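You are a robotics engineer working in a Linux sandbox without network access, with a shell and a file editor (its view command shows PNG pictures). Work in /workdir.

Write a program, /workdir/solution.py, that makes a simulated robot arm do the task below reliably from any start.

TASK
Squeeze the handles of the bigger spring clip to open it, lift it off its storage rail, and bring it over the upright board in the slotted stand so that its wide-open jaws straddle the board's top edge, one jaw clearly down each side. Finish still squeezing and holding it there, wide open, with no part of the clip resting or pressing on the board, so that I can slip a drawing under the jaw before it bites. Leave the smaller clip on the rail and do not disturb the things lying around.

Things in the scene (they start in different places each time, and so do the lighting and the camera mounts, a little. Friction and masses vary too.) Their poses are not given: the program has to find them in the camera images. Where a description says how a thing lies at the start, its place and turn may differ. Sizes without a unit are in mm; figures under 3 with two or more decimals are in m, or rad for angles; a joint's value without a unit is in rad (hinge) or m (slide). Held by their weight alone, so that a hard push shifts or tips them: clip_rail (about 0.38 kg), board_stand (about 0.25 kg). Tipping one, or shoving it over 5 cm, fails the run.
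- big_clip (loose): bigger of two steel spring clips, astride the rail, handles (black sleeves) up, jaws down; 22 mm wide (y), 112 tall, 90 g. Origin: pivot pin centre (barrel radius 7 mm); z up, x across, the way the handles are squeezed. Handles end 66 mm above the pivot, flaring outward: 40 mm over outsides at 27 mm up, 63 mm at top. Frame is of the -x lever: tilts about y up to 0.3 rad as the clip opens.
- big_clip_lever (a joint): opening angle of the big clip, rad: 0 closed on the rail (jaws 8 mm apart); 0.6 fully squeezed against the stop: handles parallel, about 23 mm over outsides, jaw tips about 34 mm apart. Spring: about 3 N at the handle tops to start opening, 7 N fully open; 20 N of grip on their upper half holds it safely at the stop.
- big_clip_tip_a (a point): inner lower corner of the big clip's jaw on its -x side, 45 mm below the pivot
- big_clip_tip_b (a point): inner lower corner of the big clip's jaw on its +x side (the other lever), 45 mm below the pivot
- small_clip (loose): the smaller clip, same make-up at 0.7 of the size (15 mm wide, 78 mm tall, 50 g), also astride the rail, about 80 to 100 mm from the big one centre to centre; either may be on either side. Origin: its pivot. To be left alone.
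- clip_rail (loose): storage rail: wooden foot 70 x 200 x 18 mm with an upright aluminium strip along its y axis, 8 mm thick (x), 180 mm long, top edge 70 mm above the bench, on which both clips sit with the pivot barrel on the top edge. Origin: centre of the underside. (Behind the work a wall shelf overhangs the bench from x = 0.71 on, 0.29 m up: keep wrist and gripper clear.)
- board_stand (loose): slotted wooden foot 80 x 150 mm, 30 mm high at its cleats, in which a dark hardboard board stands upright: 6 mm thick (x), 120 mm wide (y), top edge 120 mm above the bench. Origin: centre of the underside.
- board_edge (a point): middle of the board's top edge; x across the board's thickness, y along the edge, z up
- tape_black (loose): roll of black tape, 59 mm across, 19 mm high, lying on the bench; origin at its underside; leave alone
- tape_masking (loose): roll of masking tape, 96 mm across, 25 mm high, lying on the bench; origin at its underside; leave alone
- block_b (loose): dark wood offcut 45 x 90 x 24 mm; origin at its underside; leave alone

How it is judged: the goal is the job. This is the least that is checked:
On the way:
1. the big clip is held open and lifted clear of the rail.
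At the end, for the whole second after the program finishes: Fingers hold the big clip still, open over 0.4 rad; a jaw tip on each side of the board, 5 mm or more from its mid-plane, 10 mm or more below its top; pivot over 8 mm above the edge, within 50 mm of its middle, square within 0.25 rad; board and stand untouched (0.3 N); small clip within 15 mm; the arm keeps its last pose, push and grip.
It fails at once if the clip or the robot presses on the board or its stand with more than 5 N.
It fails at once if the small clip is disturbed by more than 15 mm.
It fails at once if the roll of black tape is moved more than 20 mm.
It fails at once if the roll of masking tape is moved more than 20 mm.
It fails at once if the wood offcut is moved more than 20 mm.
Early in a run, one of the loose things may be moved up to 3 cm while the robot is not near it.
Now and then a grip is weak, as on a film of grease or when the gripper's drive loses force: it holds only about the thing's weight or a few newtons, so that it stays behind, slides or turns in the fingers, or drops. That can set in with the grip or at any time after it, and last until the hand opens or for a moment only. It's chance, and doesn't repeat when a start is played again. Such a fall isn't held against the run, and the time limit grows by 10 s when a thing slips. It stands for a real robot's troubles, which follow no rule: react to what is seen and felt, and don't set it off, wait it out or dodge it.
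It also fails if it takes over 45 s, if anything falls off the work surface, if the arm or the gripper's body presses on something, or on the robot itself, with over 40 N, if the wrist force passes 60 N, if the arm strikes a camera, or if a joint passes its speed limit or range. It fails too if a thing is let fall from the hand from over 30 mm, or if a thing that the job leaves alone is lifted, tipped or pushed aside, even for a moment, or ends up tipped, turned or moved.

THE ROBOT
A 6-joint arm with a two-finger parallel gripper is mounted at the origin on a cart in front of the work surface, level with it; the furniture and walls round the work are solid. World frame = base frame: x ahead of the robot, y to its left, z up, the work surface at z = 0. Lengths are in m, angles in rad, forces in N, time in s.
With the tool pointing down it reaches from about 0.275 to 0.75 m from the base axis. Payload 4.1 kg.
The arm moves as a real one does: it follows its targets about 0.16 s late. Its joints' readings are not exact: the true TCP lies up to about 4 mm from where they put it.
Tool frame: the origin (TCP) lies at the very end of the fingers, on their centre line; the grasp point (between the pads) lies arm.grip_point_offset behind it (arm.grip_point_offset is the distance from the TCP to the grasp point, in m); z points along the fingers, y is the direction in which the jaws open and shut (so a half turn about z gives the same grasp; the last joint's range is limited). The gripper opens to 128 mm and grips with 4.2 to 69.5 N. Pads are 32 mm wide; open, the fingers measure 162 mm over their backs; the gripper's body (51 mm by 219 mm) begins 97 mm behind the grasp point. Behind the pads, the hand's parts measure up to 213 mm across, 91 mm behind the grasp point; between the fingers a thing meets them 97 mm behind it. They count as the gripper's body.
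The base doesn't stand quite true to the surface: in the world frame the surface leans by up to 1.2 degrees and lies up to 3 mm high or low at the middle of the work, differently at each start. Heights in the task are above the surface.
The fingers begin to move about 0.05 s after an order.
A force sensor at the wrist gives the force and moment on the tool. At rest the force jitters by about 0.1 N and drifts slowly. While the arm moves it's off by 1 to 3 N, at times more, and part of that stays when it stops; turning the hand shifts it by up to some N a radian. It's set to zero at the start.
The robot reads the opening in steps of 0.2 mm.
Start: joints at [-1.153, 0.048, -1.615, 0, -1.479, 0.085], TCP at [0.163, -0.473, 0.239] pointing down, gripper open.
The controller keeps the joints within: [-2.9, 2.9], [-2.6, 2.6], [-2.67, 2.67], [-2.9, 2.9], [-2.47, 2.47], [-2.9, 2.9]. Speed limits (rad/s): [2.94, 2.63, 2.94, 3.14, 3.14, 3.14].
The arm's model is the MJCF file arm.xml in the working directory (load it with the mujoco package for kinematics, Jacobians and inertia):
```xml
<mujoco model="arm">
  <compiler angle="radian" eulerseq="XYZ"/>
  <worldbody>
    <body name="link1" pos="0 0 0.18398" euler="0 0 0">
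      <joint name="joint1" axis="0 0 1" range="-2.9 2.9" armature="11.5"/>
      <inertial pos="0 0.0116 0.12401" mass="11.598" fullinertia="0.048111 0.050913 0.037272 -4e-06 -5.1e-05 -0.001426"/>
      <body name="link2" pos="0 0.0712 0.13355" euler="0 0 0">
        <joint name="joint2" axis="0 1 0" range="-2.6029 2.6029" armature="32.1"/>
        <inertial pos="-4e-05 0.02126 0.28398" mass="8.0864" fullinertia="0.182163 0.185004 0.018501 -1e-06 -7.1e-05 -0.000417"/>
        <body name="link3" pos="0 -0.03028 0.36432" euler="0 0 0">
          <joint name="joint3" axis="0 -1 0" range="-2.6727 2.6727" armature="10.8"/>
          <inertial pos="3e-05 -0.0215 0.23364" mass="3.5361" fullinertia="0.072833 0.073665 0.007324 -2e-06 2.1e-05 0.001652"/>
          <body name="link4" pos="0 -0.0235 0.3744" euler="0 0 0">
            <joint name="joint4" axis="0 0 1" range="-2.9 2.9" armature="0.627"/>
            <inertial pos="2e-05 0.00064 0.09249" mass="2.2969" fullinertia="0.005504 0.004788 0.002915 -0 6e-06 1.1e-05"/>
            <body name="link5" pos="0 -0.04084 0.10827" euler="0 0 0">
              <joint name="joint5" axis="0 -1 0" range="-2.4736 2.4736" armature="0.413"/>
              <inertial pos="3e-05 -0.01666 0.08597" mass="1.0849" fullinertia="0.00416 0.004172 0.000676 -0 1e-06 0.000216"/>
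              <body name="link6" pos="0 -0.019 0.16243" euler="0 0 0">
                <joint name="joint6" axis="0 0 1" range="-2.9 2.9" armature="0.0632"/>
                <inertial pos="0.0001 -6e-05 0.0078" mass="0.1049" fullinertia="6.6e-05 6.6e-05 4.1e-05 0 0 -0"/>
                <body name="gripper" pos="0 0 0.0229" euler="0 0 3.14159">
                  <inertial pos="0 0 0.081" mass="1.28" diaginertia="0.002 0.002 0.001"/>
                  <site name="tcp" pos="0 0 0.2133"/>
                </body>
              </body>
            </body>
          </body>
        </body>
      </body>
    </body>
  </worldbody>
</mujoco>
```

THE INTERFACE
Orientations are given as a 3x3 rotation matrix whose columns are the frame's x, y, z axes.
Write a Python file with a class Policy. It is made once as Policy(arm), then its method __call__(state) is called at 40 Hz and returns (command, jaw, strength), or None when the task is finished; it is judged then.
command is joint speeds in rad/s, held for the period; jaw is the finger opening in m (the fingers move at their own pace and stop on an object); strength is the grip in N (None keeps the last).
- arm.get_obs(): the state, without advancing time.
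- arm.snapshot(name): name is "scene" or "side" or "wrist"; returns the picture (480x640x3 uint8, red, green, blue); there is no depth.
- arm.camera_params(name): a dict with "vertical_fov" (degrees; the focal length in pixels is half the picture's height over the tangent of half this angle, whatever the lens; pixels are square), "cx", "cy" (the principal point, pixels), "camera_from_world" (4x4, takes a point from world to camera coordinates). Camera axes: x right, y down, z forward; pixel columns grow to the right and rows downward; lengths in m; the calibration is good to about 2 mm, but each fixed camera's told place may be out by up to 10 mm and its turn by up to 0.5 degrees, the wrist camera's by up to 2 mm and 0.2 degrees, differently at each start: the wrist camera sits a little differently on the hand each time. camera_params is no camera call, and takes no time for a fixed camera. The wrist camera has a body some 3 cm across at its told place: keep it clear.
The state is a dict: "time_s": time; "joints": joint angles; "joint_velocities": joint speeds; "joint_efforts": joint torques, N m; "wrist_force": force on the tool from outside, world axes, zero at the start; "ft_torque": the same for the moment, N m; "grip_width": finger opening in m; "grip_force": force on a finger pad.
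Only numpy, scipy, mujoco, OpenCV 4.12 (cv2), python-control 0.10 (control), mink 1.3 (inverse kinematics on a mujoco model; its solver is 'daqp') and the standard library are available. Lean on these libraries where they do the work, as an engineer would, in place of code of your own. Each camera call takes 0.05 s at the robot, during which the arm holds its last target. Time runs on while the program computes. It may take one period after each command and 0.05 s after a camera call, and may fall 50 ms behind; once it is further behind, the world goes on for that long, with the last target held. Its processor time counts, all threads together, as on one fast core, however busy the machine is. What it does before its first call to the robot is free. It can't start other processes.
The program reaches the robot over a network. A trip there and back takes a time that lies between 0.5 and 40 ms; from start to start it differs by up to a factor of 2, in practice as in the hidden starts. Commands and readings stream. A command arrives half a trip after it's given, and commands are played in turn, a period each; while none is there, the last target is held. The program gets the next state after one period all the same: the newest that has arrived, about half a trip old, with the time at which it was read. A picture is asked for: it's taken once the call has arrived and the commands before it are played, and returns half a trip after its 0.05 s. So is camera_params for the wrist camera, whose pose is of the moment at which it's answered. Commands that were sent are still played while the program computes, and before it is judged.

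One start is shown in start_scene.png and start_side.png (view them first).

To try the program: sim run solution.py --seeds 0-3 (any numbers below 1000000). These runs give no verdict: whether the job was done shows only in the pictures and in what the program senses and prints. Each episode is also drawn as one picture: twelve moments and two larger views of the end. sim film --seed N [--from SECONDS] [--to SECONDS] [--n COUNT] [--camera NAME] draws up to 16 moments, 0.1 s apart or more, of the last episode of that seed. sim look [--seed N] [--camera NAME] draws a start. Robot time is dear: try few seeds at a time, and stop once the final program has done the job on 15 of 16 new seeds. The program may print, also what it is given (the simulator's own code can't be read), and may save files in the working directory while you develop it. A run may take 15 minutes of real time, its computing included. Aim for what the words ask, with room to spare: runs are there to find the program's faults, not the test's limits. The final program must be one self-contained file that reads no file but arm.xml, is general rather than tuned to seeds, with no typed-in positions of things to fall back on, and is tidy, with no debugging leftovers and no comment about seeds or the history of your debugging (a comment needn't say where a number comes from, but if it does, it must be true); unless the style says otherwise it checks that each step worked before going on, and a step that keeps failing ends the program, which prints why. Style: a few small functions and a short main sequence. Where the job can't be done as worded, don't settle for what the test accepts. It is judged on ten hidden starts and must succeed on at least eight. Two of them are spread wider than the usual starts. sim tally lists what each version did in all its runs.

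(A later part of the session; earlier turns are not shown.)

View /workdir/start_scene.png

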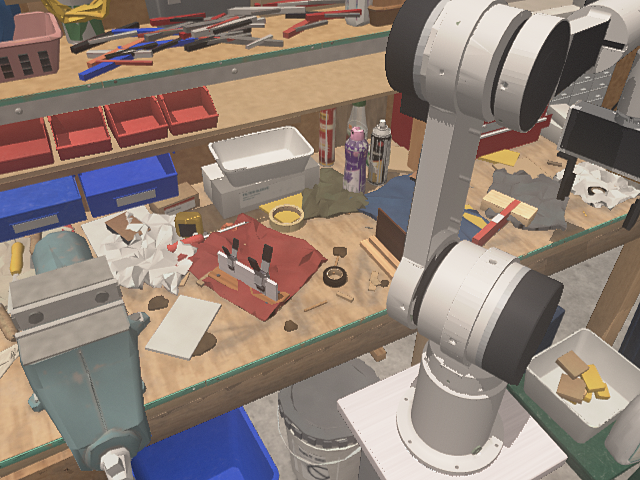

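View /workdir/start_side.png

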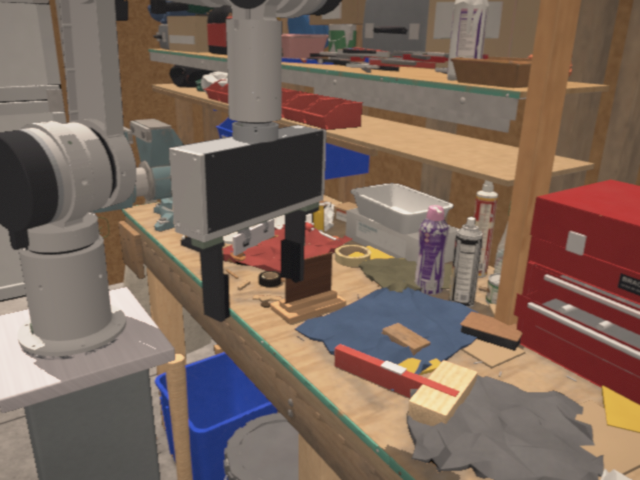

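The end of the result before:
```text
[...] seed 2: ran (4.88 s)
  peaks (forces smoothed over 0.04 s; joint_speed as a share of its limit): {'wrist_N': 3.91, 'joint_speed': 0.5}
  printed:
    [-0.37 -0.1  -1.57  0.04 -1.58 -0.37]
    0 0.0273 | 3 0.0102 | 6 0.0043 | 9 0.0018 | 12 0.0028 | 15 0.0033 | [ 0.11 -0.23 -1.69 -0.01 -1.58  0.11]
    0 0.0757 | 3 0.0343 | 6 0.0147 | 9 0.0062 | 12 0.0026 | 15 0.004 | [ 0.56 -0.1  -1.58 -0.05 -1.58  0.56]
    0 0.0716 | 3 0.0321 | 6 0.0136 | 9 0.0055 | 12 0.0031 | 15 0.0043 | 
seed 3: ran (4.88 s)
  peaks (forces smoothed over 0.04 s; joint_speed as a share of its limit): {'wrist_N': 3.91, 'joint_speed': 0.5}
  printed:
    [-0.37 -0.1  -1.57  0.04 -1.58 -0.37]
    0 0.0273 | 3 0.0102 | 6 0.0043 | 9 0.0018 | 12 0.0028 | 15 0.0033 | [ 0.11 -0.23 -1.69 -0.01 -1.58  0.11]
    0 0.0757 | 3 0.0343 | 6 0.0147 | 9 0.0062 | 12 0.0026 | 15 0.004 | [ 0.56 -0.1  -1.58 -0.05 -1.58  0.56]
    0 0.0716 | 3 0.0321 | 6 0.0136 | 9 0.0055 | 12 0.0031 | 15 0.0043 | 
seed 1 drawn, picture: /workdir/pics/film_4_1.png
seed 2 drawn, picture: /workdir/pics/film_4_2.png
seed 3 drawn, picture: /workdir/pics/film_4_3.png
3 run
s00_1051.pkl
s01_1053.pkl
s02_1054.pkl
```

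```bash
cd /workdir; python -c "
import cv2,numpy as np,pickle,glob
rows=[np.hstack([v[1][...,::-1] for v in pickle.load(open(f,'rb')) if v[0]=='wrist'][::-1]) for f in sorted(glob.glob('data/*.pkl'))]
cv2.imwrite('m.png',np.vstack(rows))"
```

View /workdir/m.png

View /workdir/pics/film_4_1.png

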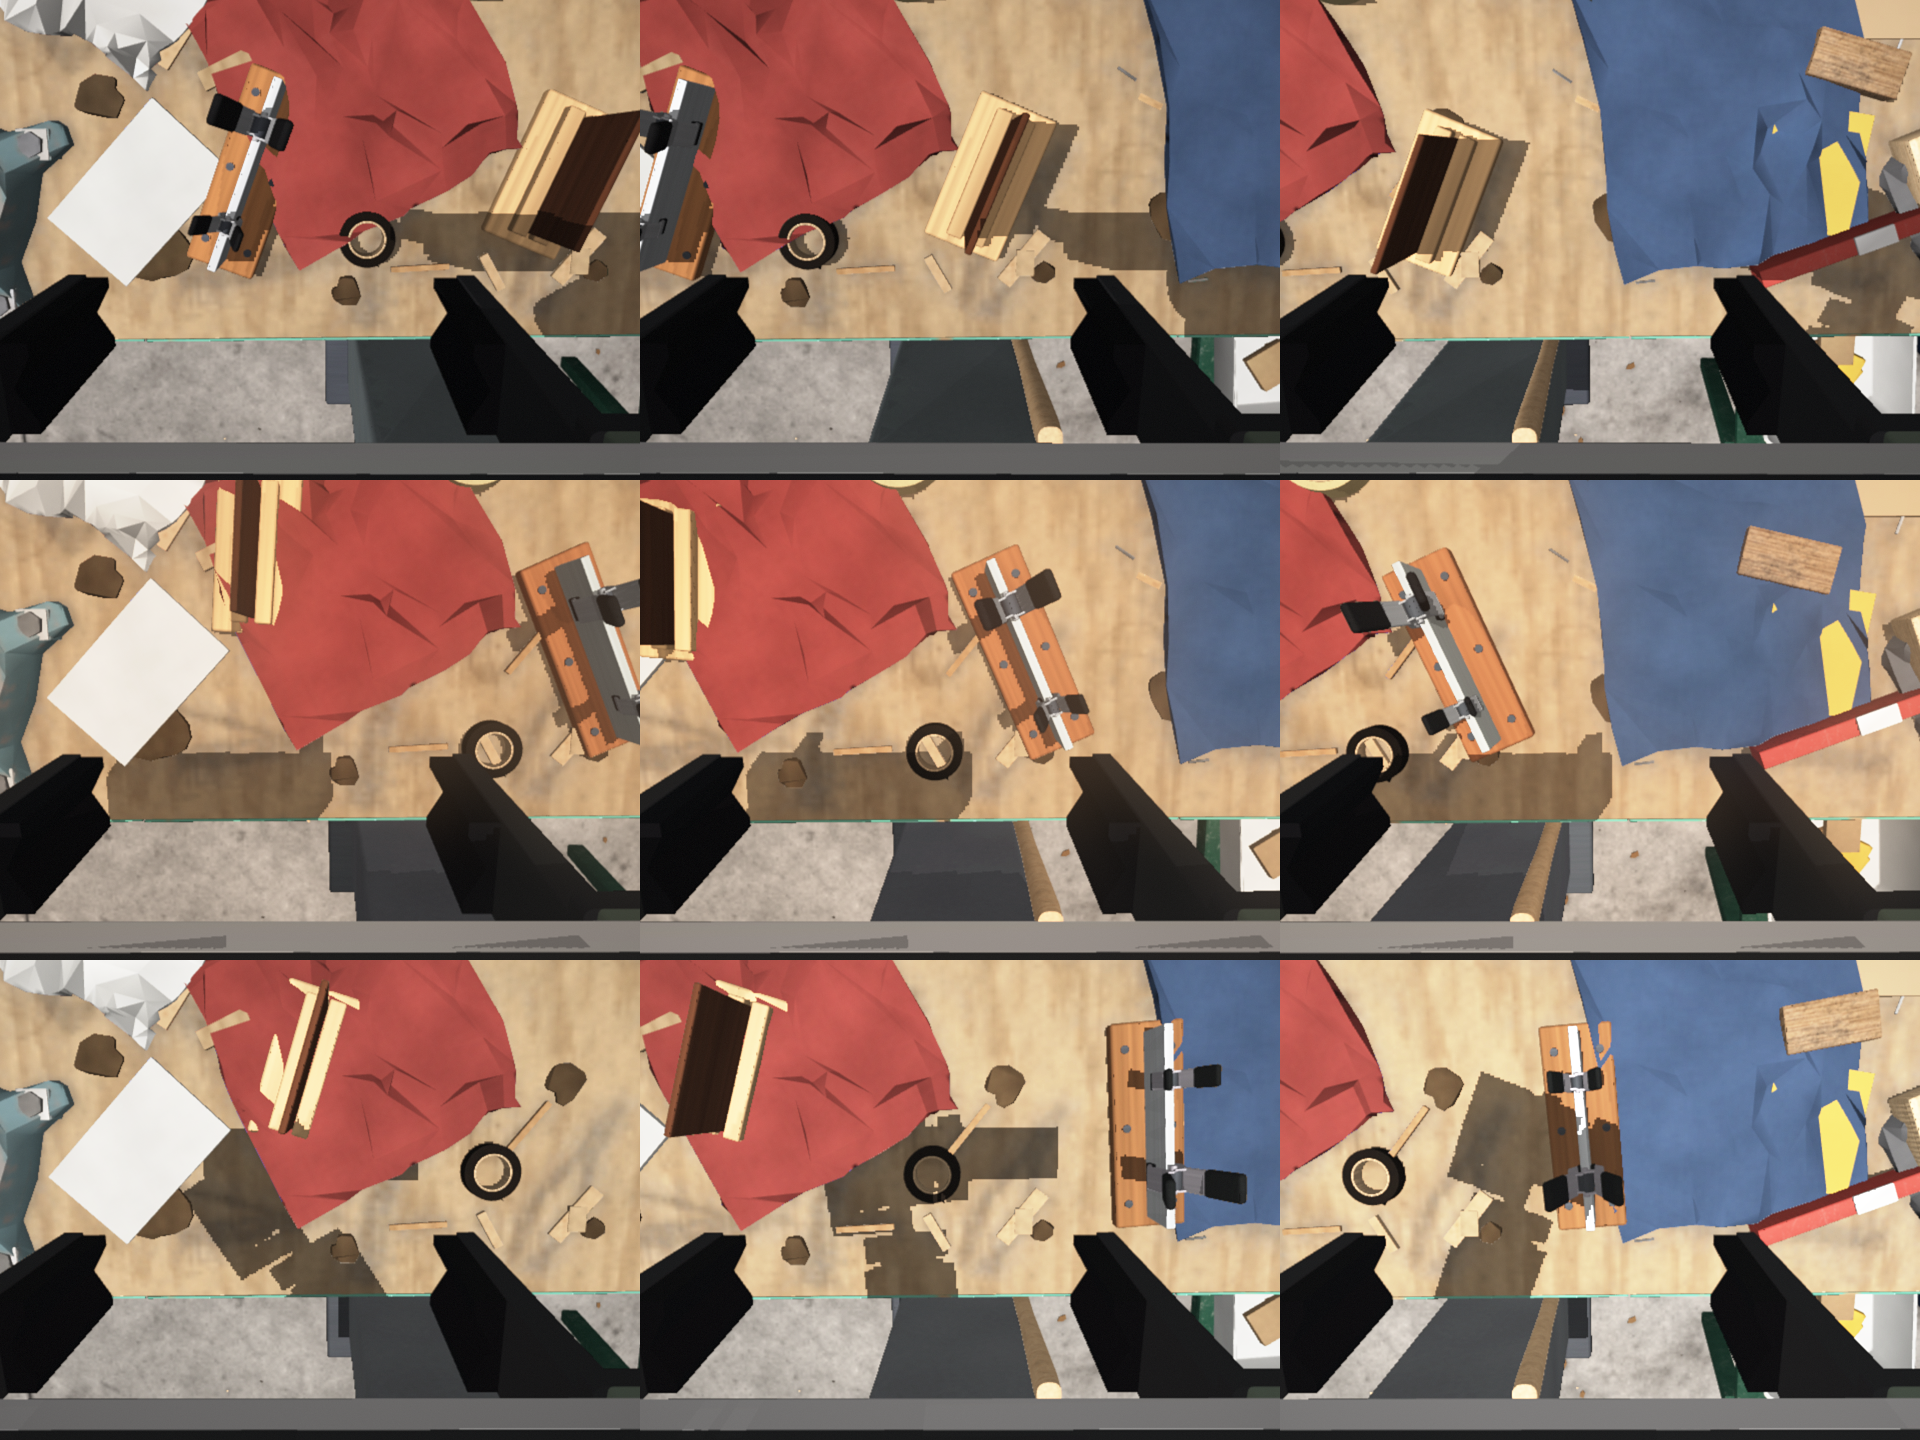

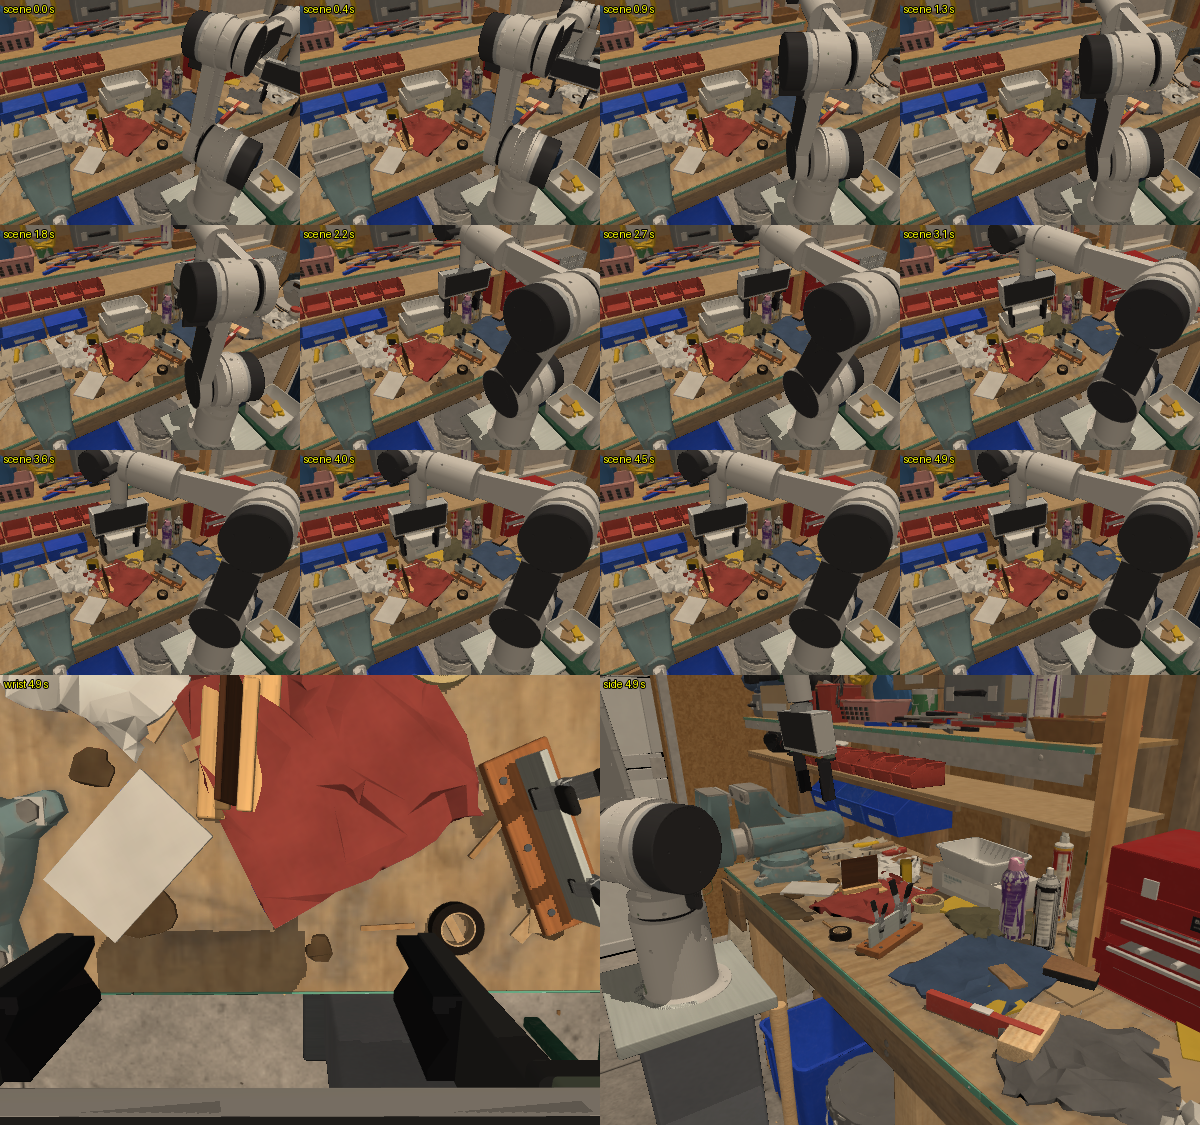

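```bash
cd /workdir; python -c "
import cv2,numpy as np
I=cv2.imread('m.png')
P={'boardface':[(590,170),(1425,175),(655,580),(715,1060)],'boardtop':[(1000,180),(250,540),(674,1070),(305,1060)],'shadowwood':[(200,790),(1490,1130),(1060,170)],'shadowfoot':[(1560,1130),(1610,1140),(255,230)],'foot':[(1075,680),(1130,1085),(220,180)],'railtop':[(243,175),(1030,660),(1168,1120),(1582,1160)],'railside':[(680,170),(600,660),(1152,1120)],'handle':[(222,110),(1043,588),(1225,1187),(1362,617)],'red':[(400,60),(450,640),(285,100)],'stain':[(100,95),(100,578)],'cleat':[(975,170),(228,560),(1020,190)],'finger':[(480,350),(480,830)],'wood':[(1100,100),(300,660)],'paper':[(140,200),(140,670)]}
for k,v in P.items(): print(k,[tuple(I[y,x,::-1].tolist()) for x,y in v])
cv2.imwrite('z.png',cv2.resize(np.hstack([I[520:780,920:1120],I[520:780,1330:1530],I[1000:1260,1080:1280]]),None,fx=3,fy=3,interpolation=cv2.INTER_CUBIC))
"
```

View /workdir/z.png

```text
boardface [(48, 28, 19), (28, 19, 14), (41, 25, 19), (41, 26, 20)]
boardtop [(97, 57, 38), (78, 49, 35), (176, 78, 72), (121, 73, 51)]
shadowwood [(124, 99, 73), (98, 86, 72), (169, 146, 119)]
shadowfoot [(49, 51, 54), (98, 67, 44), (103, 67, 42)]
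foot [(228, 191, 146), (90, 60, 39), (220, 150, 94)]
railtop [(240, 240, 240), (244, 242, 236), (249, 250, 250), (134, 135, 136)]
railside [(66, 67, 67), (96, 90, 83), (106, 106, 107)]
handle [(10, 10, 11), (68, 53, 41), (26, 27, 27), (30, 27, 26)]
red [(158, 68, 62), (182, 81, 72), (108, 70, 42)]
stain [(92, 74, 55), (101, 77, 53)]
cleat [(241, 208, 149), (241, 203, 140), (142, 110, 76)]
finger [(9, 8, 11), (30, 28, 27)]
wood [(193, 159, 120), (192, 85, 75)]
paper [(233, 230, 227), (238, 232, 223)]
```

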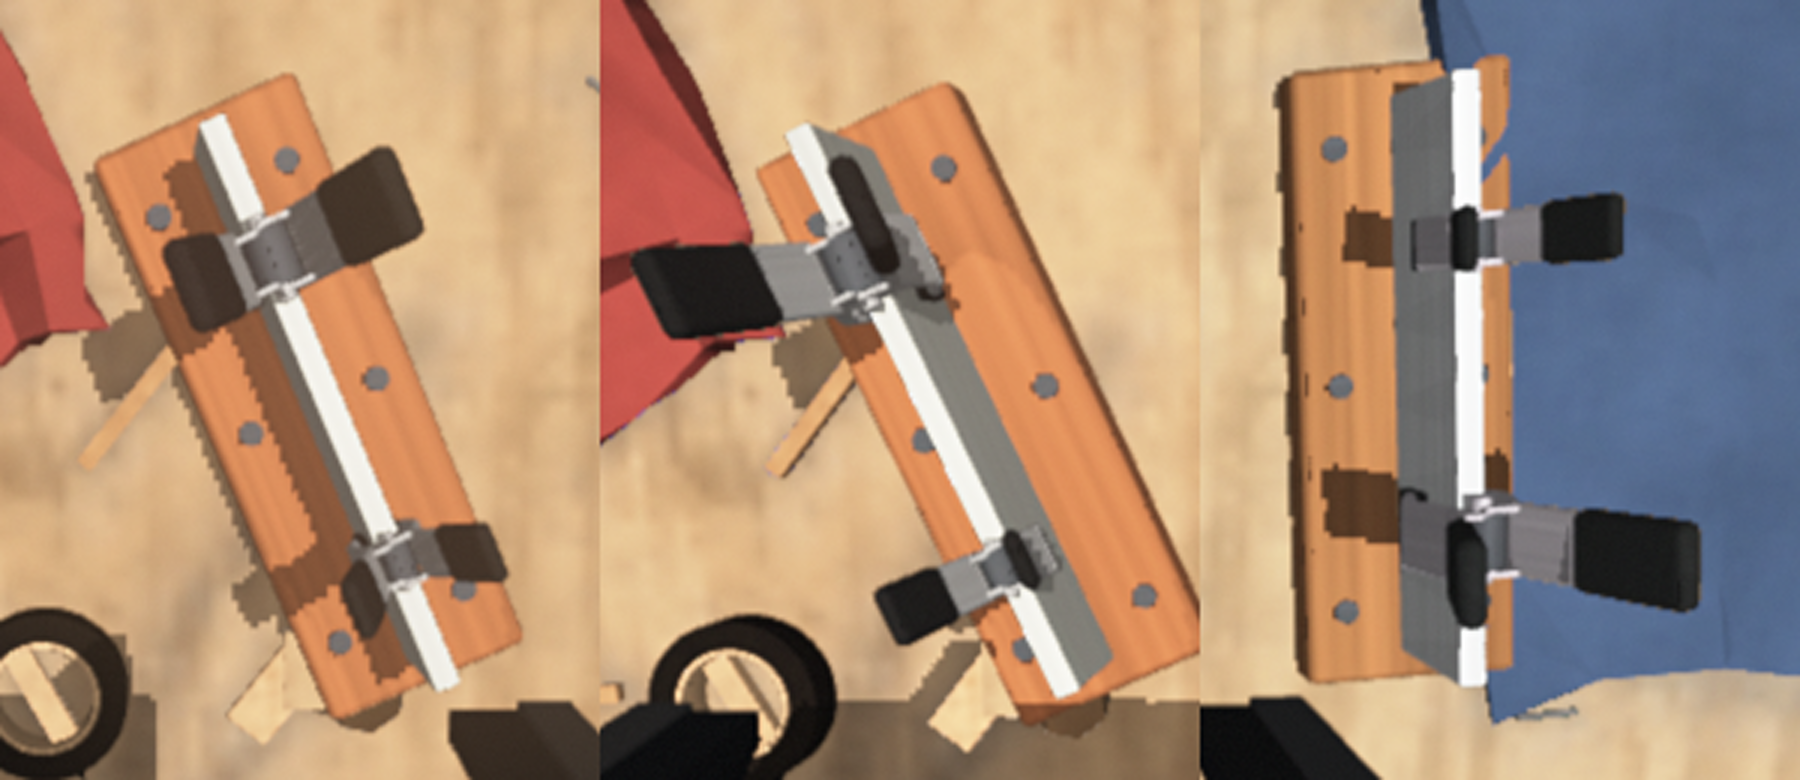

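```bash
cd /workdir; cat > dev/per.py <<'E'
import numpy as np, cv2
cv2.setNumThreads(1)
def ramp(x, lo, hi):
    return np.clip((x - lo) / (hi - lo), 0, 1)

class View:
    def __init__(self, image, params, blind=None):
        self.image=image
        self.T = np.array(params["camera_from_world"])
        self.f = 240 / np.tan(np.radians(params["vertical_fov"]) / 2)
        self.c = np.array([params["cx"], params["cy"]])
        r, g, b = cv2.split(image.astype(np.float32) + 1)
        top = np.maximum(np.maximum(r, g), b)
        sat = (top - np.minimum(np.minimum(r, g), b)) / (top + 15)
        self.maps = dict(
            grey=ramp(sat, .26, .14) * ramp(top, 35, 55),
            brown=ramp(r, 160, 125) * ramp(g / r, .80, .72) * ramp(g / r, .46, .53) * ramp(b / g, .95, .85),
            orange=ramp(g / r, .76, .70) * ramp(g / r, .48, .54) * ramp(b / g, .80, .72)*ramp(r,55,75),
            dark=ramp(top, 110, 45) * ramp(sat, .5, .35),
            light=np.log(r+g+b + 40))
    def project(self, pts):
        p = pts @ self.T[:3, :3].T + self.T[:3, 3]
        return p[..., :2] / p[..., 2:] * self.f + self.c
E
cat > dev/t1.py <<'E'
import sys; sys.path.insert(0,'dev')
from per import *
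import pickle,glob
rows=[]
for f in sorted(glob.glob('data/*.pkl')):
    V=[View(v[1],v[2]) for v in pickle.load(open(f,'rb')) if v[0]=='wrist'][::-1]
    rows.append(np.hstack([np.dstack([v.maps['grey'],v.maps['dark'],v.maps['brown']]) for v in V]))
cv2.imwrite('z.png',np.vstack(rows)*255)
E
python dev/t1.py
```

View /workdir/z.png

```text
[ WARN:0@1.291] global loadsave.cpp:1063 imwrite_ Unsupported depth image for selected encoder is fallbacked to CV_8U.
```

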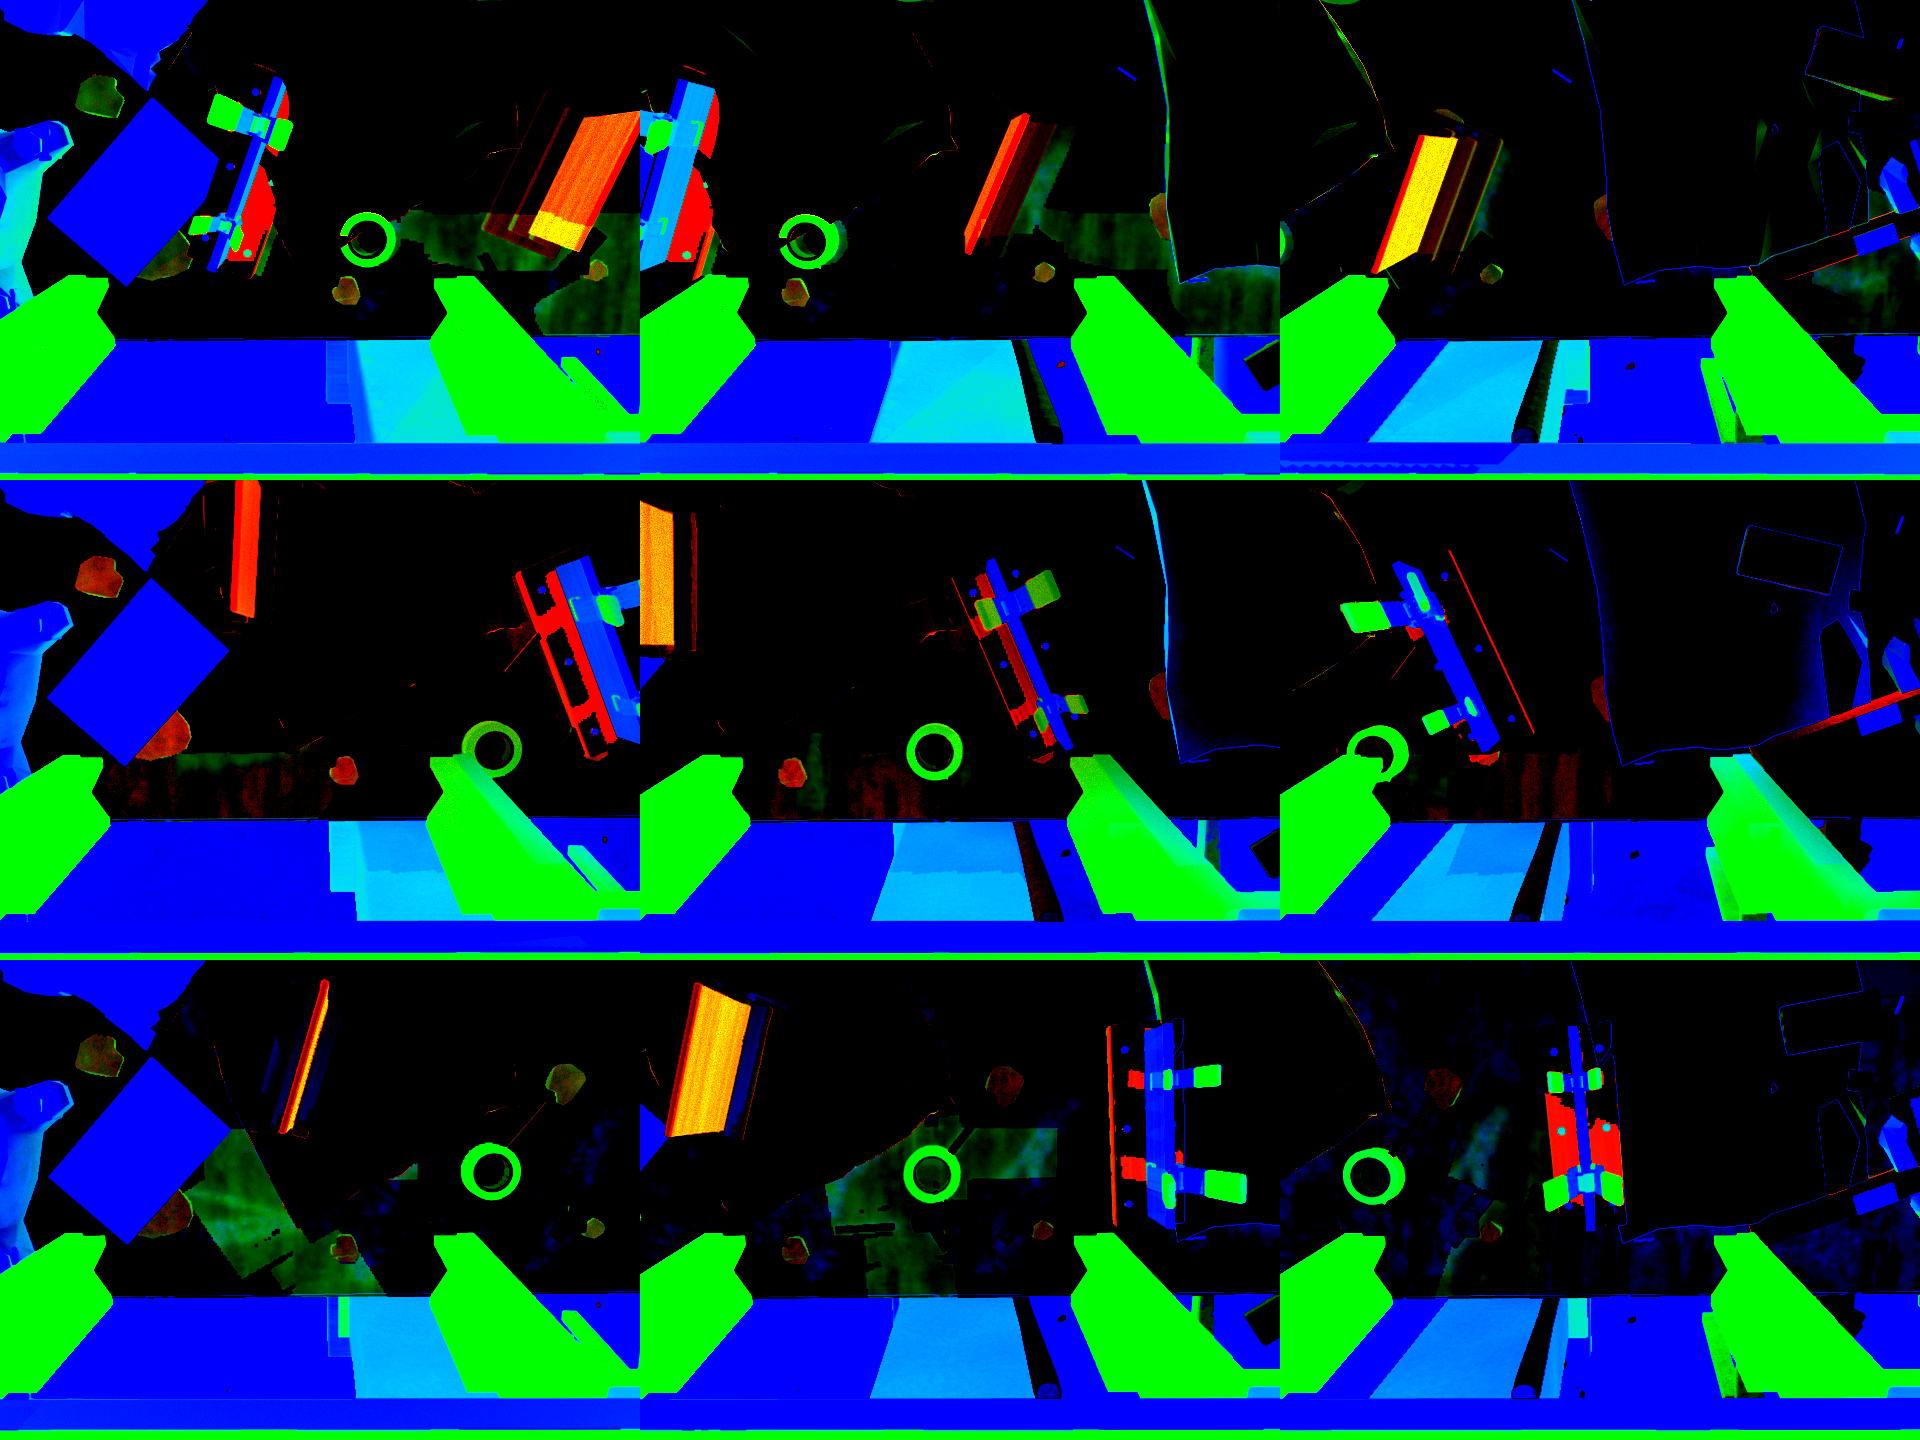

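```bash
cd /workdir; cat > solution.py <<'E'
"""Take the big spring clip off its rail and hold it, wide open, astride the board's top edge."""
import itertools

import cv2
import mink
import mujoco
import numpy as np
from scipy.optimize import least_squares
from scipy.spatial.transform import Rotation

cv2.setNumThreads(1)

DT = 0.025
UP = np.array([0.0, 0.0, 1.0])
SHELF_X = 0.71
RAIL_TOP, BOARD_TOP = 0.070, 0.120
BARREL = 0.007
SMALL_SCALE = 0.7
GRIP_HEIGHT = 0.047     # TCP above the pivot: the pads cover the handles' upper half
PIVOT_OVER_EDGE = 0.021
GRIP_FORCE = 35.0
WIDE, READY = 0.128, 0.092


class Failure(Exception):
    """A step that cannot be completed."""


# ---------------------------------------------------------------- geometry
# A thing's pose is (x, y, z, heading). Its local axes are: along the edge, across it, up.

def ramp(x, low, high):
    return np.clip((x - low) / (high - low), 0, 1)


def turn(axis, angle):
    return Rotation.from_euler(axis, angle).as_matrix()


def place(pose, points):
    """World coordinates of points given in a thing's frame."""
    c, s = np.cos(pose[3]), np.sin(pose[3])
    return np.asarray(points) @ np.array([[c, s, 0], [-s, c, 0], [0, 0, 1]]) + pose[:3]


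def hand_frame(heading, lean=0.0):
    """Fingers down, camera towards the heading; a lean swings the wrist back from the heading."""
    return turn("z", heading) @ np.diag([1.0, -1.0, -1.0]) @ turn("y", lean)


def box(length, thickness, bottom, top):
    return np.array(list(itertools.product((-length / 2, length / 2),
                                           (-thickness / 2, thickness / 2), (bottom, top))))


def sleeves(scale=1.0):
    """Corners of a closed clip's two black sleeves, about its pivot."""
    section = [(0.0200, 0.0280), (0.0315, 0.0645), (0.0265, 0.0660), (0.0150, 0.0295)]
    return [scale * np.array([(a, side * b, z) for a in (-0.011, 0.011) for b, z in section])
            for side in (-1, 1)]


# Models: convex parts, each with the colour map in which it stands out.
BOARD = [(box(0.120, 0.006, 0.030, BOARD_TOP), "brown")]
RAIL = [(box(0.180, 0.008, 0.018, RAIL_TOP), "grey"), (box(0.180, 0.008, RAIL_TOP, RAIL_TOP), "light")]
CLIP = [(sleeve, "dark") for sleeve in sleeves()]


# ---------------------------------------------------------------- vision

class View:
    """A picture as soft colour maps, which are NaN where the hand hides the scene."""

    def __init__(self, image, params, hidden=()):
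        self.frame = np.array(params["camera_from_world"])
        self.focal = image.shape[0] / 2 / np.tan(np.radians(params["vertical_fov"]) / 2)
        self.centre = np.array([params["cx"], params["cy"]])
        r, g, b = cv2.split(image.astype(np.float32) + 1)
        value = np.maximum(np.maximum(r, g), b)
        chroma = (value - np.minimum(np.minimum(r, g), b)) / (value + 15)
        self.maps = {
            "grey": ramp(chroma, 0.26, 0.14) * ramp(value, 35, 55),
            "brown": (ramp(r, 165, 130) * ramp(g / r, 0.80, 0.72) * ramp(g / r, 0.46, 0.53)
                      * ramp(b / g, 0.95, 0.85)),
            "dark": ramp(value, 110, 45) * ramp(chroma, 0.5, 0.35),
            "light": np.log(b + 15) * np.float32(1.2),
        }
        mask = np.zeros(image.shape[:2], np.uint8)
        for corners in hidden:
            cv2.fillConvexPoly(mask, cv2.convexHull(self.project(corners).astype(np.int32)), 1)
        for layer in self.maps.values():
            layer[mask > 0] = np.nan

    def project(self, points):
        p = points @ self.frame[:3, :3].T + self.frame[:3, 3]
        return p[..., :2] / p[..., 2:] * self.focal + self.centre

    def sample(self, colour, pixels):
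        return cv2.remap(self.maps[colour], pixels.astype(np.float32), None, cv2.INTER_LINEAR,
                         borderMode=cv2.BORDER_CONSTANT, borderValue=np.nan)


def occupancy(views, colour, points):
    """How well the views that see each point of a 2-D array agree that it has this colour."""
    values = np.array([view.sample(colour, view.project(points)) for view in views])
    seen = np.isfinite(values).sum(0)
    lowest = np.nan_to_num(np.fmin.reduce(values))
    return (lowest + np.nansum(values, 0) / np.maximum(seen, 1)) / 2 * ramp(seen, -1.5, 2)


def plate_candidates(views, model, low, high, count):
    """Rough poses at which an upright plate like the model's first part may stand."""
    corners, colour = model[0]
    cell = 0.003
    xs, ys = (np.arange(low[i], high[i], cell) for i in (0, 1))
    grid = np.stack(np.meshgrid(xs, ys, [0.0], indexing="ij"), -1)[:, :, 0]
    heights = np.linspace(corners[:, 2].min() + 0.008, corners[:, 2].max() - 0.004, 5)
    solid = np.mean([occupancy(views, colour, grid + z * UP) for z in heights], 0).astype(np.float32)
    half = corners[:, 0].max()
    u, v = np.mgrid[-36:37, -36:37] * cell
    headings = np.radians(np.arange(-90, 90, 4))
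    scores = []
    for heading in headings:
        along = abs(u * np.cos(heading) + v * np.sin(heading))
        across = abs(v * np.cos(heading) - u * np.sin(heading))
        core = (along < half) * ramp(across, 0.005, 0.002)
        rim = (along < half + 0.015) * (across < 0.024) * ((across > 0.012) | (along > half + 0.004))
        scores.append(cv2.filter2D(solid, -1, (core / core.sum() - rim / rim.sum()).astype(np.float32)))
    best, which = np.max(scores, 0), np.argmax(scores, 0)
    for _ in range(count):
        i, j = np.unravel_index(best.argmax(), best.shape)
        yield np.array([xs[i], ys[j], 0.0, headings[which[i, j]]])
        best[max(i - 8, 0):i + 9, max(j - 8, 0):j + 9] = -1


def outline(view, corners, world):
    """Points on a convex part's silhouette (in the part's frame), and their outward image normals."""
    pixels = view.project(world)
    hull = cv2.convexHull(pixels.astype(np.float32), returnPoints=False).ravel()
    points, normals = [], []
    for a, b in zip(hull, np.roll(hull, -1)):
        edge = pixels[b] - pixels[a]
        length = np.linalg.norm(edge)
        n = int(np.clip(length / 3, 1, 8 + length / 12))
        share = (np.arange(n)[:, None] + 0.5) / n
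        points.append(corners[a] + share * (corners[b] - corners[a]))
        normals.append(np.tile([edge[1], -edge[0]], (n, 1)) / max(length, 1e-6))
    return np.vstack(points), np.vstack(normals)


def find_edges(view, colour, pixels, normals, reach):
    """Along each normal, where the colour ends: offset in pixels and contrast (NaN if hidden)."""
    steps = np.arange(-reach - 2, reach + 2.1, 0.5)
    profile = view.sample(colour, pixels[:, None] + steps[:, None] * normals[:, None])
    fall = sum(profile[:, 4 - k:len(steps) - 4 - k] - profile[:, 4 + k:len(steps) - 4 + k]
               for k in (2, 3, 4)) / 3
    offsets = steps[4:-4]
    peak = (np.nan_to_num(fall) * (1 - 0.3 * abs(offsets) / reach)).argmax(1)
    near = np.nan_to_num(fall).clip(1e-3) ** 2 * (abs(offsets - offsets[peak, None]) <= 1.5)
    return near @ offsets / near.sum(1), fall[np.arange(len(peak)), peak] + 0 * fall[:, len(offsets) // 2]


def fit(views, model, guess, slack, reaches=(10, 6, 4, 3), placer=place):
    """Pull a model's silhouettes on to the pictures' edges, keeping within about slack of the guess.

    Returns the pose and the share of the visible outline that lies on an edge.
    """
    pose = np.array(guess, float)
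    for reach in reaches:
        matches, visible = [], 0
        for view, (corners, colour) in itertools.product(views, model):
            points, normals = outline(view, corners, placer(pose, corners))
            pixels = view.project(placer(pose, points))
            offsets, contrast = find_edges(view, colour, pixels, normals, reach)
            visible += np.isfinite(contrast).sum()
            ok = contrast > 0.25
            matches.append((view, points[ok], normals[ok], (pixels + offsets[:, None] * normals)[ok]))

        def misses(p):
            return np.concatenate([((view.project(placer(p, points)) - found) * normals).sum(1)
                                   for view, points, normals, found in matches])

        pose = least_squares(lambda p: np.r_[misses(p), (p - guess) / slack], pose, x_scale=slack,
                             loss="soft_l1", f_scale=0.7, max_nfev=8).x
    return pose, (abs(misses(pose)) < 2).sum() / max(visible, 30)


def find_plate(views, model, near=None):
    """Pose of the rail or the board, on the whole bench or near a pose, and the quality of the fit."""
    low, high = ((0.22, -0.50), (0.78, 0.50)) if near is None else (near[:2] - 0.15, near[:2] + 0.15)
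    fits = [fit(views, model, guess, np.array([0.02, 0.02, 0.005, 0.2]))
            for guess in plate_candidates(views, model, low, high, 3 if near is None else 1)]
    pose, quality = max(fits, key=lambda found: found[1])
    pose[3] = (pose[3] + np.pi / 2) % np.pi - np.pi / 2
    return pose, quality


def find_big_clip(views, rail):
    """Pivot pose of the big clip: the best way to explain the dark sleeves by a big and a small clip."""
    stations = np.arange(-0.09, 0.09, 0.002)
    scores = []
    for scale in (1.0, SMALL_SCALE):
        body = np.vstack([(sleeve + sleeve.mean(0) * k) / (1 + k) for sleeve in sleeves(scale) for k in (0.4, 2)])
        points = body + (RAIL_TOP + scale * BARREL) * UP + stations[:, None, None] * [1, 0, 0]
        scores.append(occupancy(views, "dark", place(rail, points)).mean(1))
    apart = abs(stations[:, None] - stations)
    pairs = (scores[0][:, None] + scores[1]) * (apart > 0.055)
    station = stations[pairs.max(1).argmax()]
    guess = np.r_[place(rail, [station, 0, RAIL_TOP + BARREL]), rail[3]]
    return fit(views, CLIP, guess, np.array([0.003, 0.003, 0.0002, 0.003]), (6, 4, 3))


# ---------------------------------------------------------------- robot

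class Robot:
    """Motion and sensing. Methods that take time are generators of (speeds, jaw, strength)."""

    def __init__(self, arm):
        self.arm = arm
        self.config = mink.Configuration(mujoco.MjModel.from_xml_path("arm.xml"))
        self.task = mink.FrameTask("tcp", "site", position_cost=1.0, orientation_cost=0.5)
        self.state = arm.get_obs()
        self.target = np.array(self.state["joints"])
        self.jaw = WIDE

    def tcp(self, joints=None):
        self.config.update(self.state["joints"] if joints is None else joints)
        pose = self.config.get_transform_frame_to_world("tcp", "site")
        return pose.translation(), pose.rotation().as_matrix()

    def solve(self, position, frame, joints, rounds=2):
        self.config.update(joints)
        self.task.set_target(mink.SE3.from_rotation_and_translation(mink.SO3.from_matrix(frame), position))
        for _ in range(rounds):
            self.config.integrate_inplace(mink.solve_ik(self.config, [self.task], 1.0, "daqp", 1e-5), 1.0)
        return self.config.q

    def step(self, joints):
        speeds = (joints - self.target) / DT
        speeds /= max(1.0, abs(speeds).max() / 2.0)
        self.target = self.target + speeds * DT
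        return speeds, self.jaw, GRIP_FORCE

    def wait(self, seconds):
        for _ in range(round(seconds / DT)):
            yield self.step(self.target)

    def settle(self):
        yield from self.wait(0.4)

    def move(self, position, frame, speed=0.35):
        """Straight, smooth move of the TCP."""
        start, start_frame = self.tcp(self.target)
        swing = Rotation.from_matrix(frame @ start_frame.T).as_rotvec()
        seconds = max(0.4, np.linalg.norm(position - start) / speed, np.linalg.norm(swing) / 1.0)
        for u in np.linspace(0, 1, int(seconds / DT) + 1)[1:]:
            s = u * u * (3 - 2 * u)
            yield self.step(self.solve(start + s * (position - start),
                                       Rotation.from_rotvec(s * swing).as_matrix() @ start_frame, self.target))

    def picture(self):
        """A wrist view with the fingers and the gripper's body masked."""
        image, params = self.arm.snapshot("wrist"), self.arm.camera_params("wrist")
        position, frame = self.tcp()
        gap = self.state["grip_width"] / 2
        parts = [box(0.040, 0.026, -0.100, 0.003) + [0, side * (gap + 0.009), 0] for side in (-1, 1)]
        parts.append(box(0.056, 0.220, -0.150, -0.105))
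        return View(image, params, [part @ frame.T + position for part in parts])

    def look(self, position, frame):
        yield from self.move(position, frame)
        yield from self.settle()
        return self.picture()


# ---------------------------------------------------------------- task

def survey(robot):
    views = []
    for y in (-0.24, -0.08, 0.08, 0.24):
        views.append((yield from robot.look(np.array([0.45, y, 0.40]), hand_frame(0, 0.2))))
    (rail, q1), (board, q2) = find_plate(views, RAIL), find_plate(views, BOARD)
    print("survey", rail.round(4), round(q1, 2), board.round(4), round(q2, 2))
    return rail, board


def inspect(robot, model, pose):
    views = []
    for side in (0.055, -0.055):
        views.append((yield from robot.look(place(pose, [-0.035, side + 0.023, 0.235]), hand_frame(pose[3], 0.1))))
    pose, quality = find_plate(views, model, pose)
    print("inspect", pose.round(4), round(quality, 2))
    return pose, views


def job(robot):
    rail, board = yield from survey(robot)
    board, _ = yield from inspect(robot, BOARD, board)
    rail, views = yield from inspect(robot, RAIL, rail)
    clip, quality = find_big_clip(views, rail)
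    print("clip", clip.round(4), round(quality, 2))
    frame = hand_frame(clip[3])
    robot.jaw = READY
    view = yield from robot.look(clip[:3] + 0.10 * UP, frame)
    yield from robot.move(clip[:3] + GRIP_HEIGHT * UP, frame, 0.1)
    yield from robot.settle()
    robot.picture()
    robot.jaw = 0.0
    yield from robot.wait(1.2)
    robot.picture()
    yield from robot.move(clip[:3] + 0.17 * UP, frame, 0.12)
    yield from robot.settle()
    robot.picture()
    frame = hand_frame(board[3])
    goal = place(board, [0, 0, BOARD_TOP + PIVOT_OVER_EDGE + GRIP_HEIGHT])
    yield from robot.look(goal + 0.055 * UP, frame)
    yield from robot.move(goal, frame, 0.06)
    yield from robot.settle()
    robot.picture()


class Policy:
    def __init__(self, arm):
        self.robot = Robot(arm)
        self.steps = job(self.robot)

    def __call__(self, state):
        self.robot.state = state
        try:
            return next(self.steps, None)
        except Failure as failure:
            print("Stopped:", failure)
            return None
E
cat > dev/tail.py <<'E'

# ---- dev wrapper
import pickle, os, time
np.set_printoptions(suppress=True, linewidth=150)
_LOG = dict(pics=[], trace=[])
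_V = View.__init__
def _vi(self, image, params, hidden=()):
    _LOG['pics'].append(dict(image=image, params=params, hidden=hidden, state=dict(_P.robot.state)))
    _V(self, image, params, hidden)
View.__init__ = _vi
_Pol = Policy
class Policy(_Pol):
    def __init__(self, arm):
        global _P
        _P = self
        _LOG['pics'].clear(); _LOG['trace'].clear()
        super().__init__(arm)
        self.tag = '%05d' % (abs(arm.camera_params('scene')['cx']) * 1e4 % 1e5)
        print('tag', self.tag)
    def __call__(self, state):
        try:
            out = super().__call__(state)
        except Exception:
            import traceback; print(traceback.format_exc()); out = None
        _LOG['trace'].append(dict(state, target=self.robot.target.copy(), jaw=self.robot.jaw))
        if out is None or state['time_s'] > 43 and len(_LOG['trace']) % 80 == 0:
            pickle.dump(_LOG, open(f'data/r{self.tag}.pkl', 'wb'))
        return out
E
cat > dev/t2.py <<'E'
import sys,time; sys.path.insert(0,'.')
from solution import *
import pickle,glob
def draw(img,view,model,pose,col=(0,255,0),placer=place):
    for c,_ in model:
        h=cv2.convexHull((view.project(placer(pose,c))*16).astype(np.int32)); cv2.polylines(img,[h],True,col,1,cv2.LINE_AA,4)
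if __name__=='__main__':
  rows=[]
  for f in sorted(glob.glob('data/s*.pkl')):
    D=[v for v in pickle.load(open(f,'rb')) if v[0]=='wrist'][::-1]
    V=[View(v[1],v[2]) for v in D]; I=[v[1][...,::-1].copy() for v in D]
    t=time.process_time();r,q=find_plate(V,RAIL);b,qb=find_plate(V,BOARD);c,qc=find_big_clip(V,r)
    print(r.round(4),q,b.round(4),qb,c.round(4),qc,time.process_time()-t)
    for i,v in zip(I,V): draw(i,v,RAIL,r);draw(i,v,BOARD,b);draw(i,v,CLIP,c,(255,255,0))
    rows.append(np.hstack(I)[:320])
  cv2.imwrite('z.png',np.vstack(rows))
E
python dev/t2.py
```

View /workdir/z.png

```text
[ 0.4811  0.248  -0.0008 -0.3646] 0.8238095238095238 [ 0.4787 -0.0504 -0.0014 -0.3993] 0.603448275862069 [ 0.5251  0.2308  0.0763 -0.3666] 0.826530612244898 4.601329756
[ 0.4817 -0.0821  0.0071  0.4129] 0.7850746268656716 [ 0.578   0.2382  0.0168 -0.0785] 0.8285714285714286 [ 0.5248 -0.0638  0.0829  0.4219] 0.6198830409356725 4.63338742
[ 0.4866 -0.2047  0.0013  0.0784] 0.8008474576271186 [ 0.543   0.1922 -0.0023 -0.2962] 0.9666666666666667 [ 0.4414 -0.2083  0.0752  0.0846] 0.8307692307692308 4.685149985999999
```

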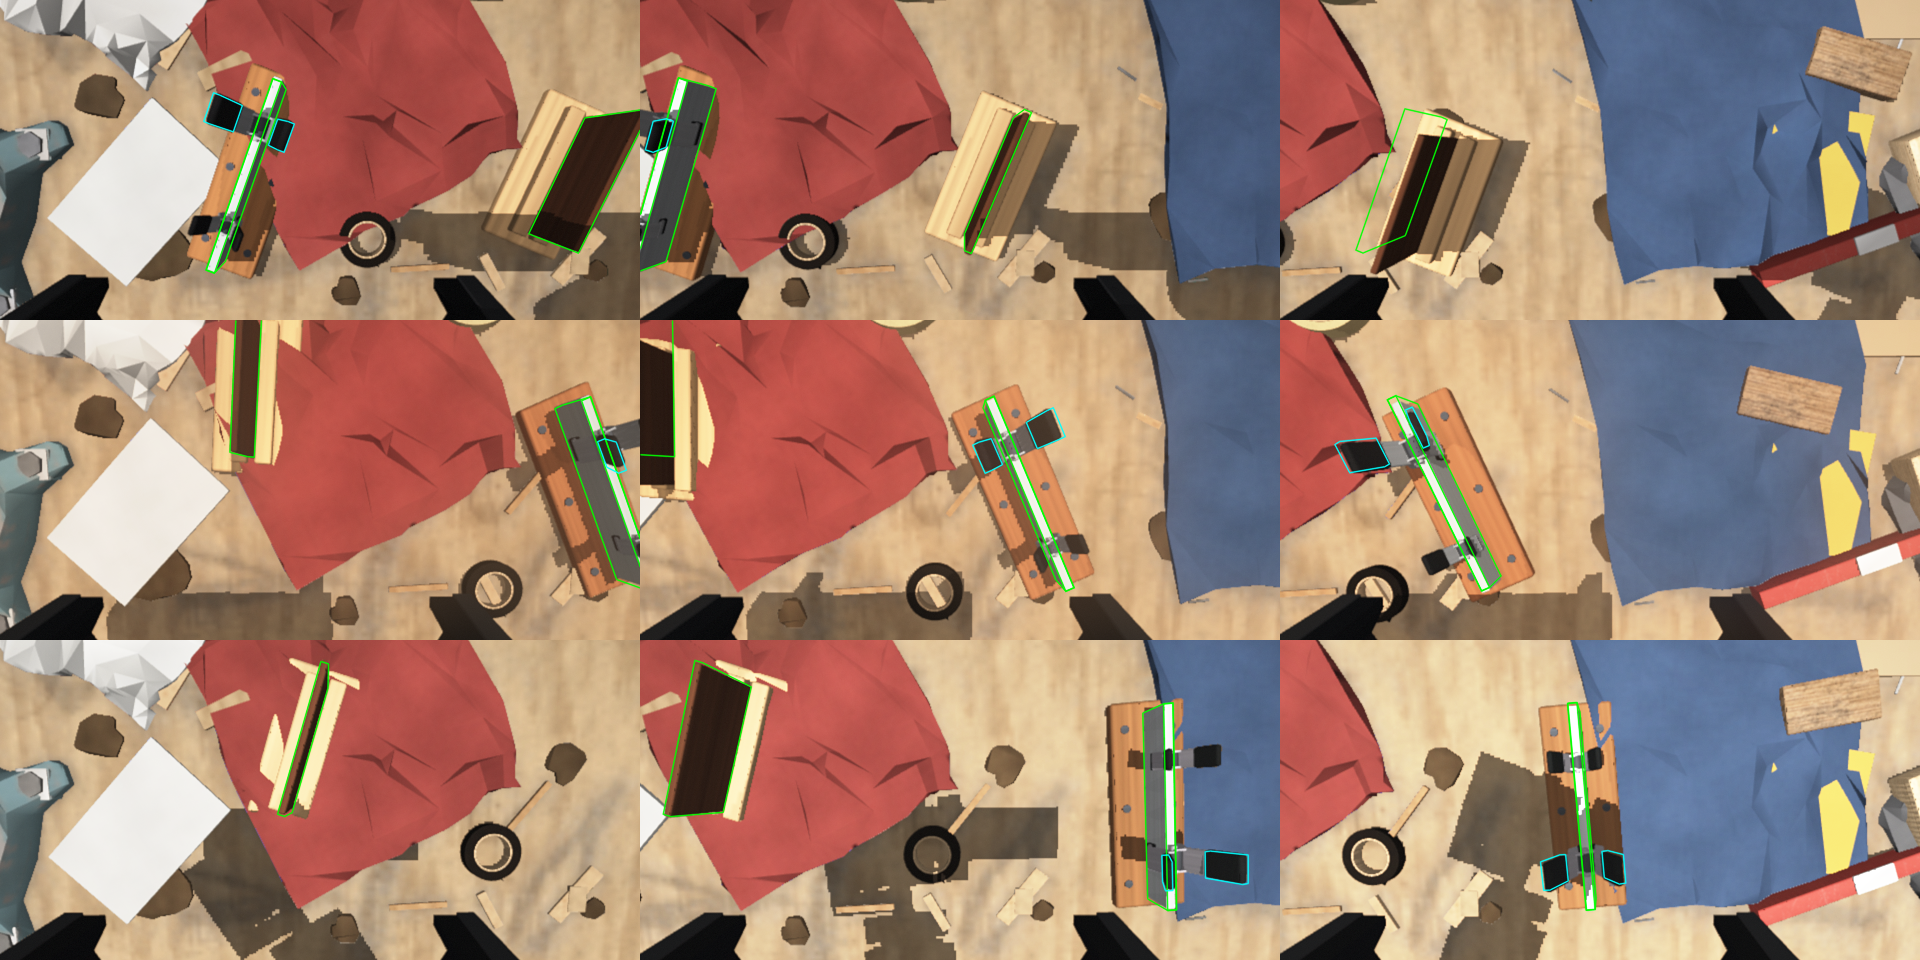

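```bash
cd /workdir; python -m cProfile -s tottime dev/t2.py | head -25; OPENBLAS_NUM_THREADS=1 python dev/t2.py
```

```text
[ 0.4811  0.248  -0.0008 -0.3646] 0.8238095238095238 [ 0.4787 -0.0504 -0.0014 -0.3993] 0.603448275862069 [ 0.5251  0.2308  0.0763 -0.3666] 0.826530612244898 4.796095332
[ 0.4817 -0.0821  0.0071  0.4129] 0.7850746268656716 [ 0.578   0.2382  0.0168 -0.0785] 0.8285714285714286 [ 0.5248 -0.0638  0.0829  0.4219] 0.6198830409356725 4.988119625
[ 0.4866 -0.2047  0.0013  0.0784] 0.8008474576271186 [ 0.543   0.1922 -0.0023 -0.2962] 0.9666666666666667 [ 0.4414 -0.2083  0.0752  0.0846] 0.8307692307692308 5.241077367000001
         1035635 function calls (1017408 primitive calls) in 17.501 seconds

   Ordered by: internal time

   ncalls  tottime  percall  cumtime  percall filename:lineno(function)
      270   10.759    0.040   10.759    0.040 {filter2D}
    10746    0.764    0.000    0.764    0.000 solution.py:94(project)
      405    0.593    0.001    0.593    0.001 {method 'argmax' of 'numpy.ndarray' objects}
    15663    0.379    0.000    0.379    0.000 {method 'reduce' of 'numpy.ufunc' objects}
    10647    0.214    0.000    0.270    0.000 solution.py:40(place)
        1    0.187    0.187    0.187    0.187 {imwrite}
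    99/77    0.159    0.002    0.406    0.005 {built-in method _imp.exec_dynamic}
      486    0.158    0.000    0.158    0.000 {remap}
      566    0.157    0.000    0.157    0.000 {built-in method marshal.loads}
       24    0.156    0.006   12.679    0.528 solution.py:111(plate_candidates)
    99/96    0.145    0.001    0.154    0.002 {built-in method _imp.create_dynamic}
        9    0.128    0.014    0.289    0.032 solution.py:74(__init__)
     1050    0.126    0.000    0.126    0.000 {method 'read' of '_io.BufferedReader' objects}
      378    0.120    0.000    0.396    0.001 solution.py:136(outline)
      378    0.107    0.000    0.280    0.001 solution.py:151(find_edges)
    26102    0.099    0.000    0.102    0.000 {built-in method numpy.array}
      378    0.090    0.000    0.151    0.000 solution.py:32(ramp)
[ 0.4811  0.248  -0.0008 -0.3646] 0.8238095238095238 [ 0.4787 -0.0504 -0.0014 -0.3993] 0.603448275862069 [ 0.5251  0.2308  0.0763 -0.3666] 0.826530612244898 4.502605738
[ 0.4817 -0.0821  0.0071  0.4129] 0.7850746268656716 [ 0.578   0.2382  0.0168 -0.0785] 0.8285714285714286 [ 0.5248 -0.0638  0.0829  0.4219] 0.6198830409356725 4.514397707999999
[ 0.4866 -0.2047  0.0013  0.0784] 0.8008474576271186 [ 0.543   0.1922 -0.0023 -0.2962] 0.9666666666666667 [ 0.4414 -0.2083  0.0752  0.0846] 0.8307692307692308 4.8378508159999996
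```

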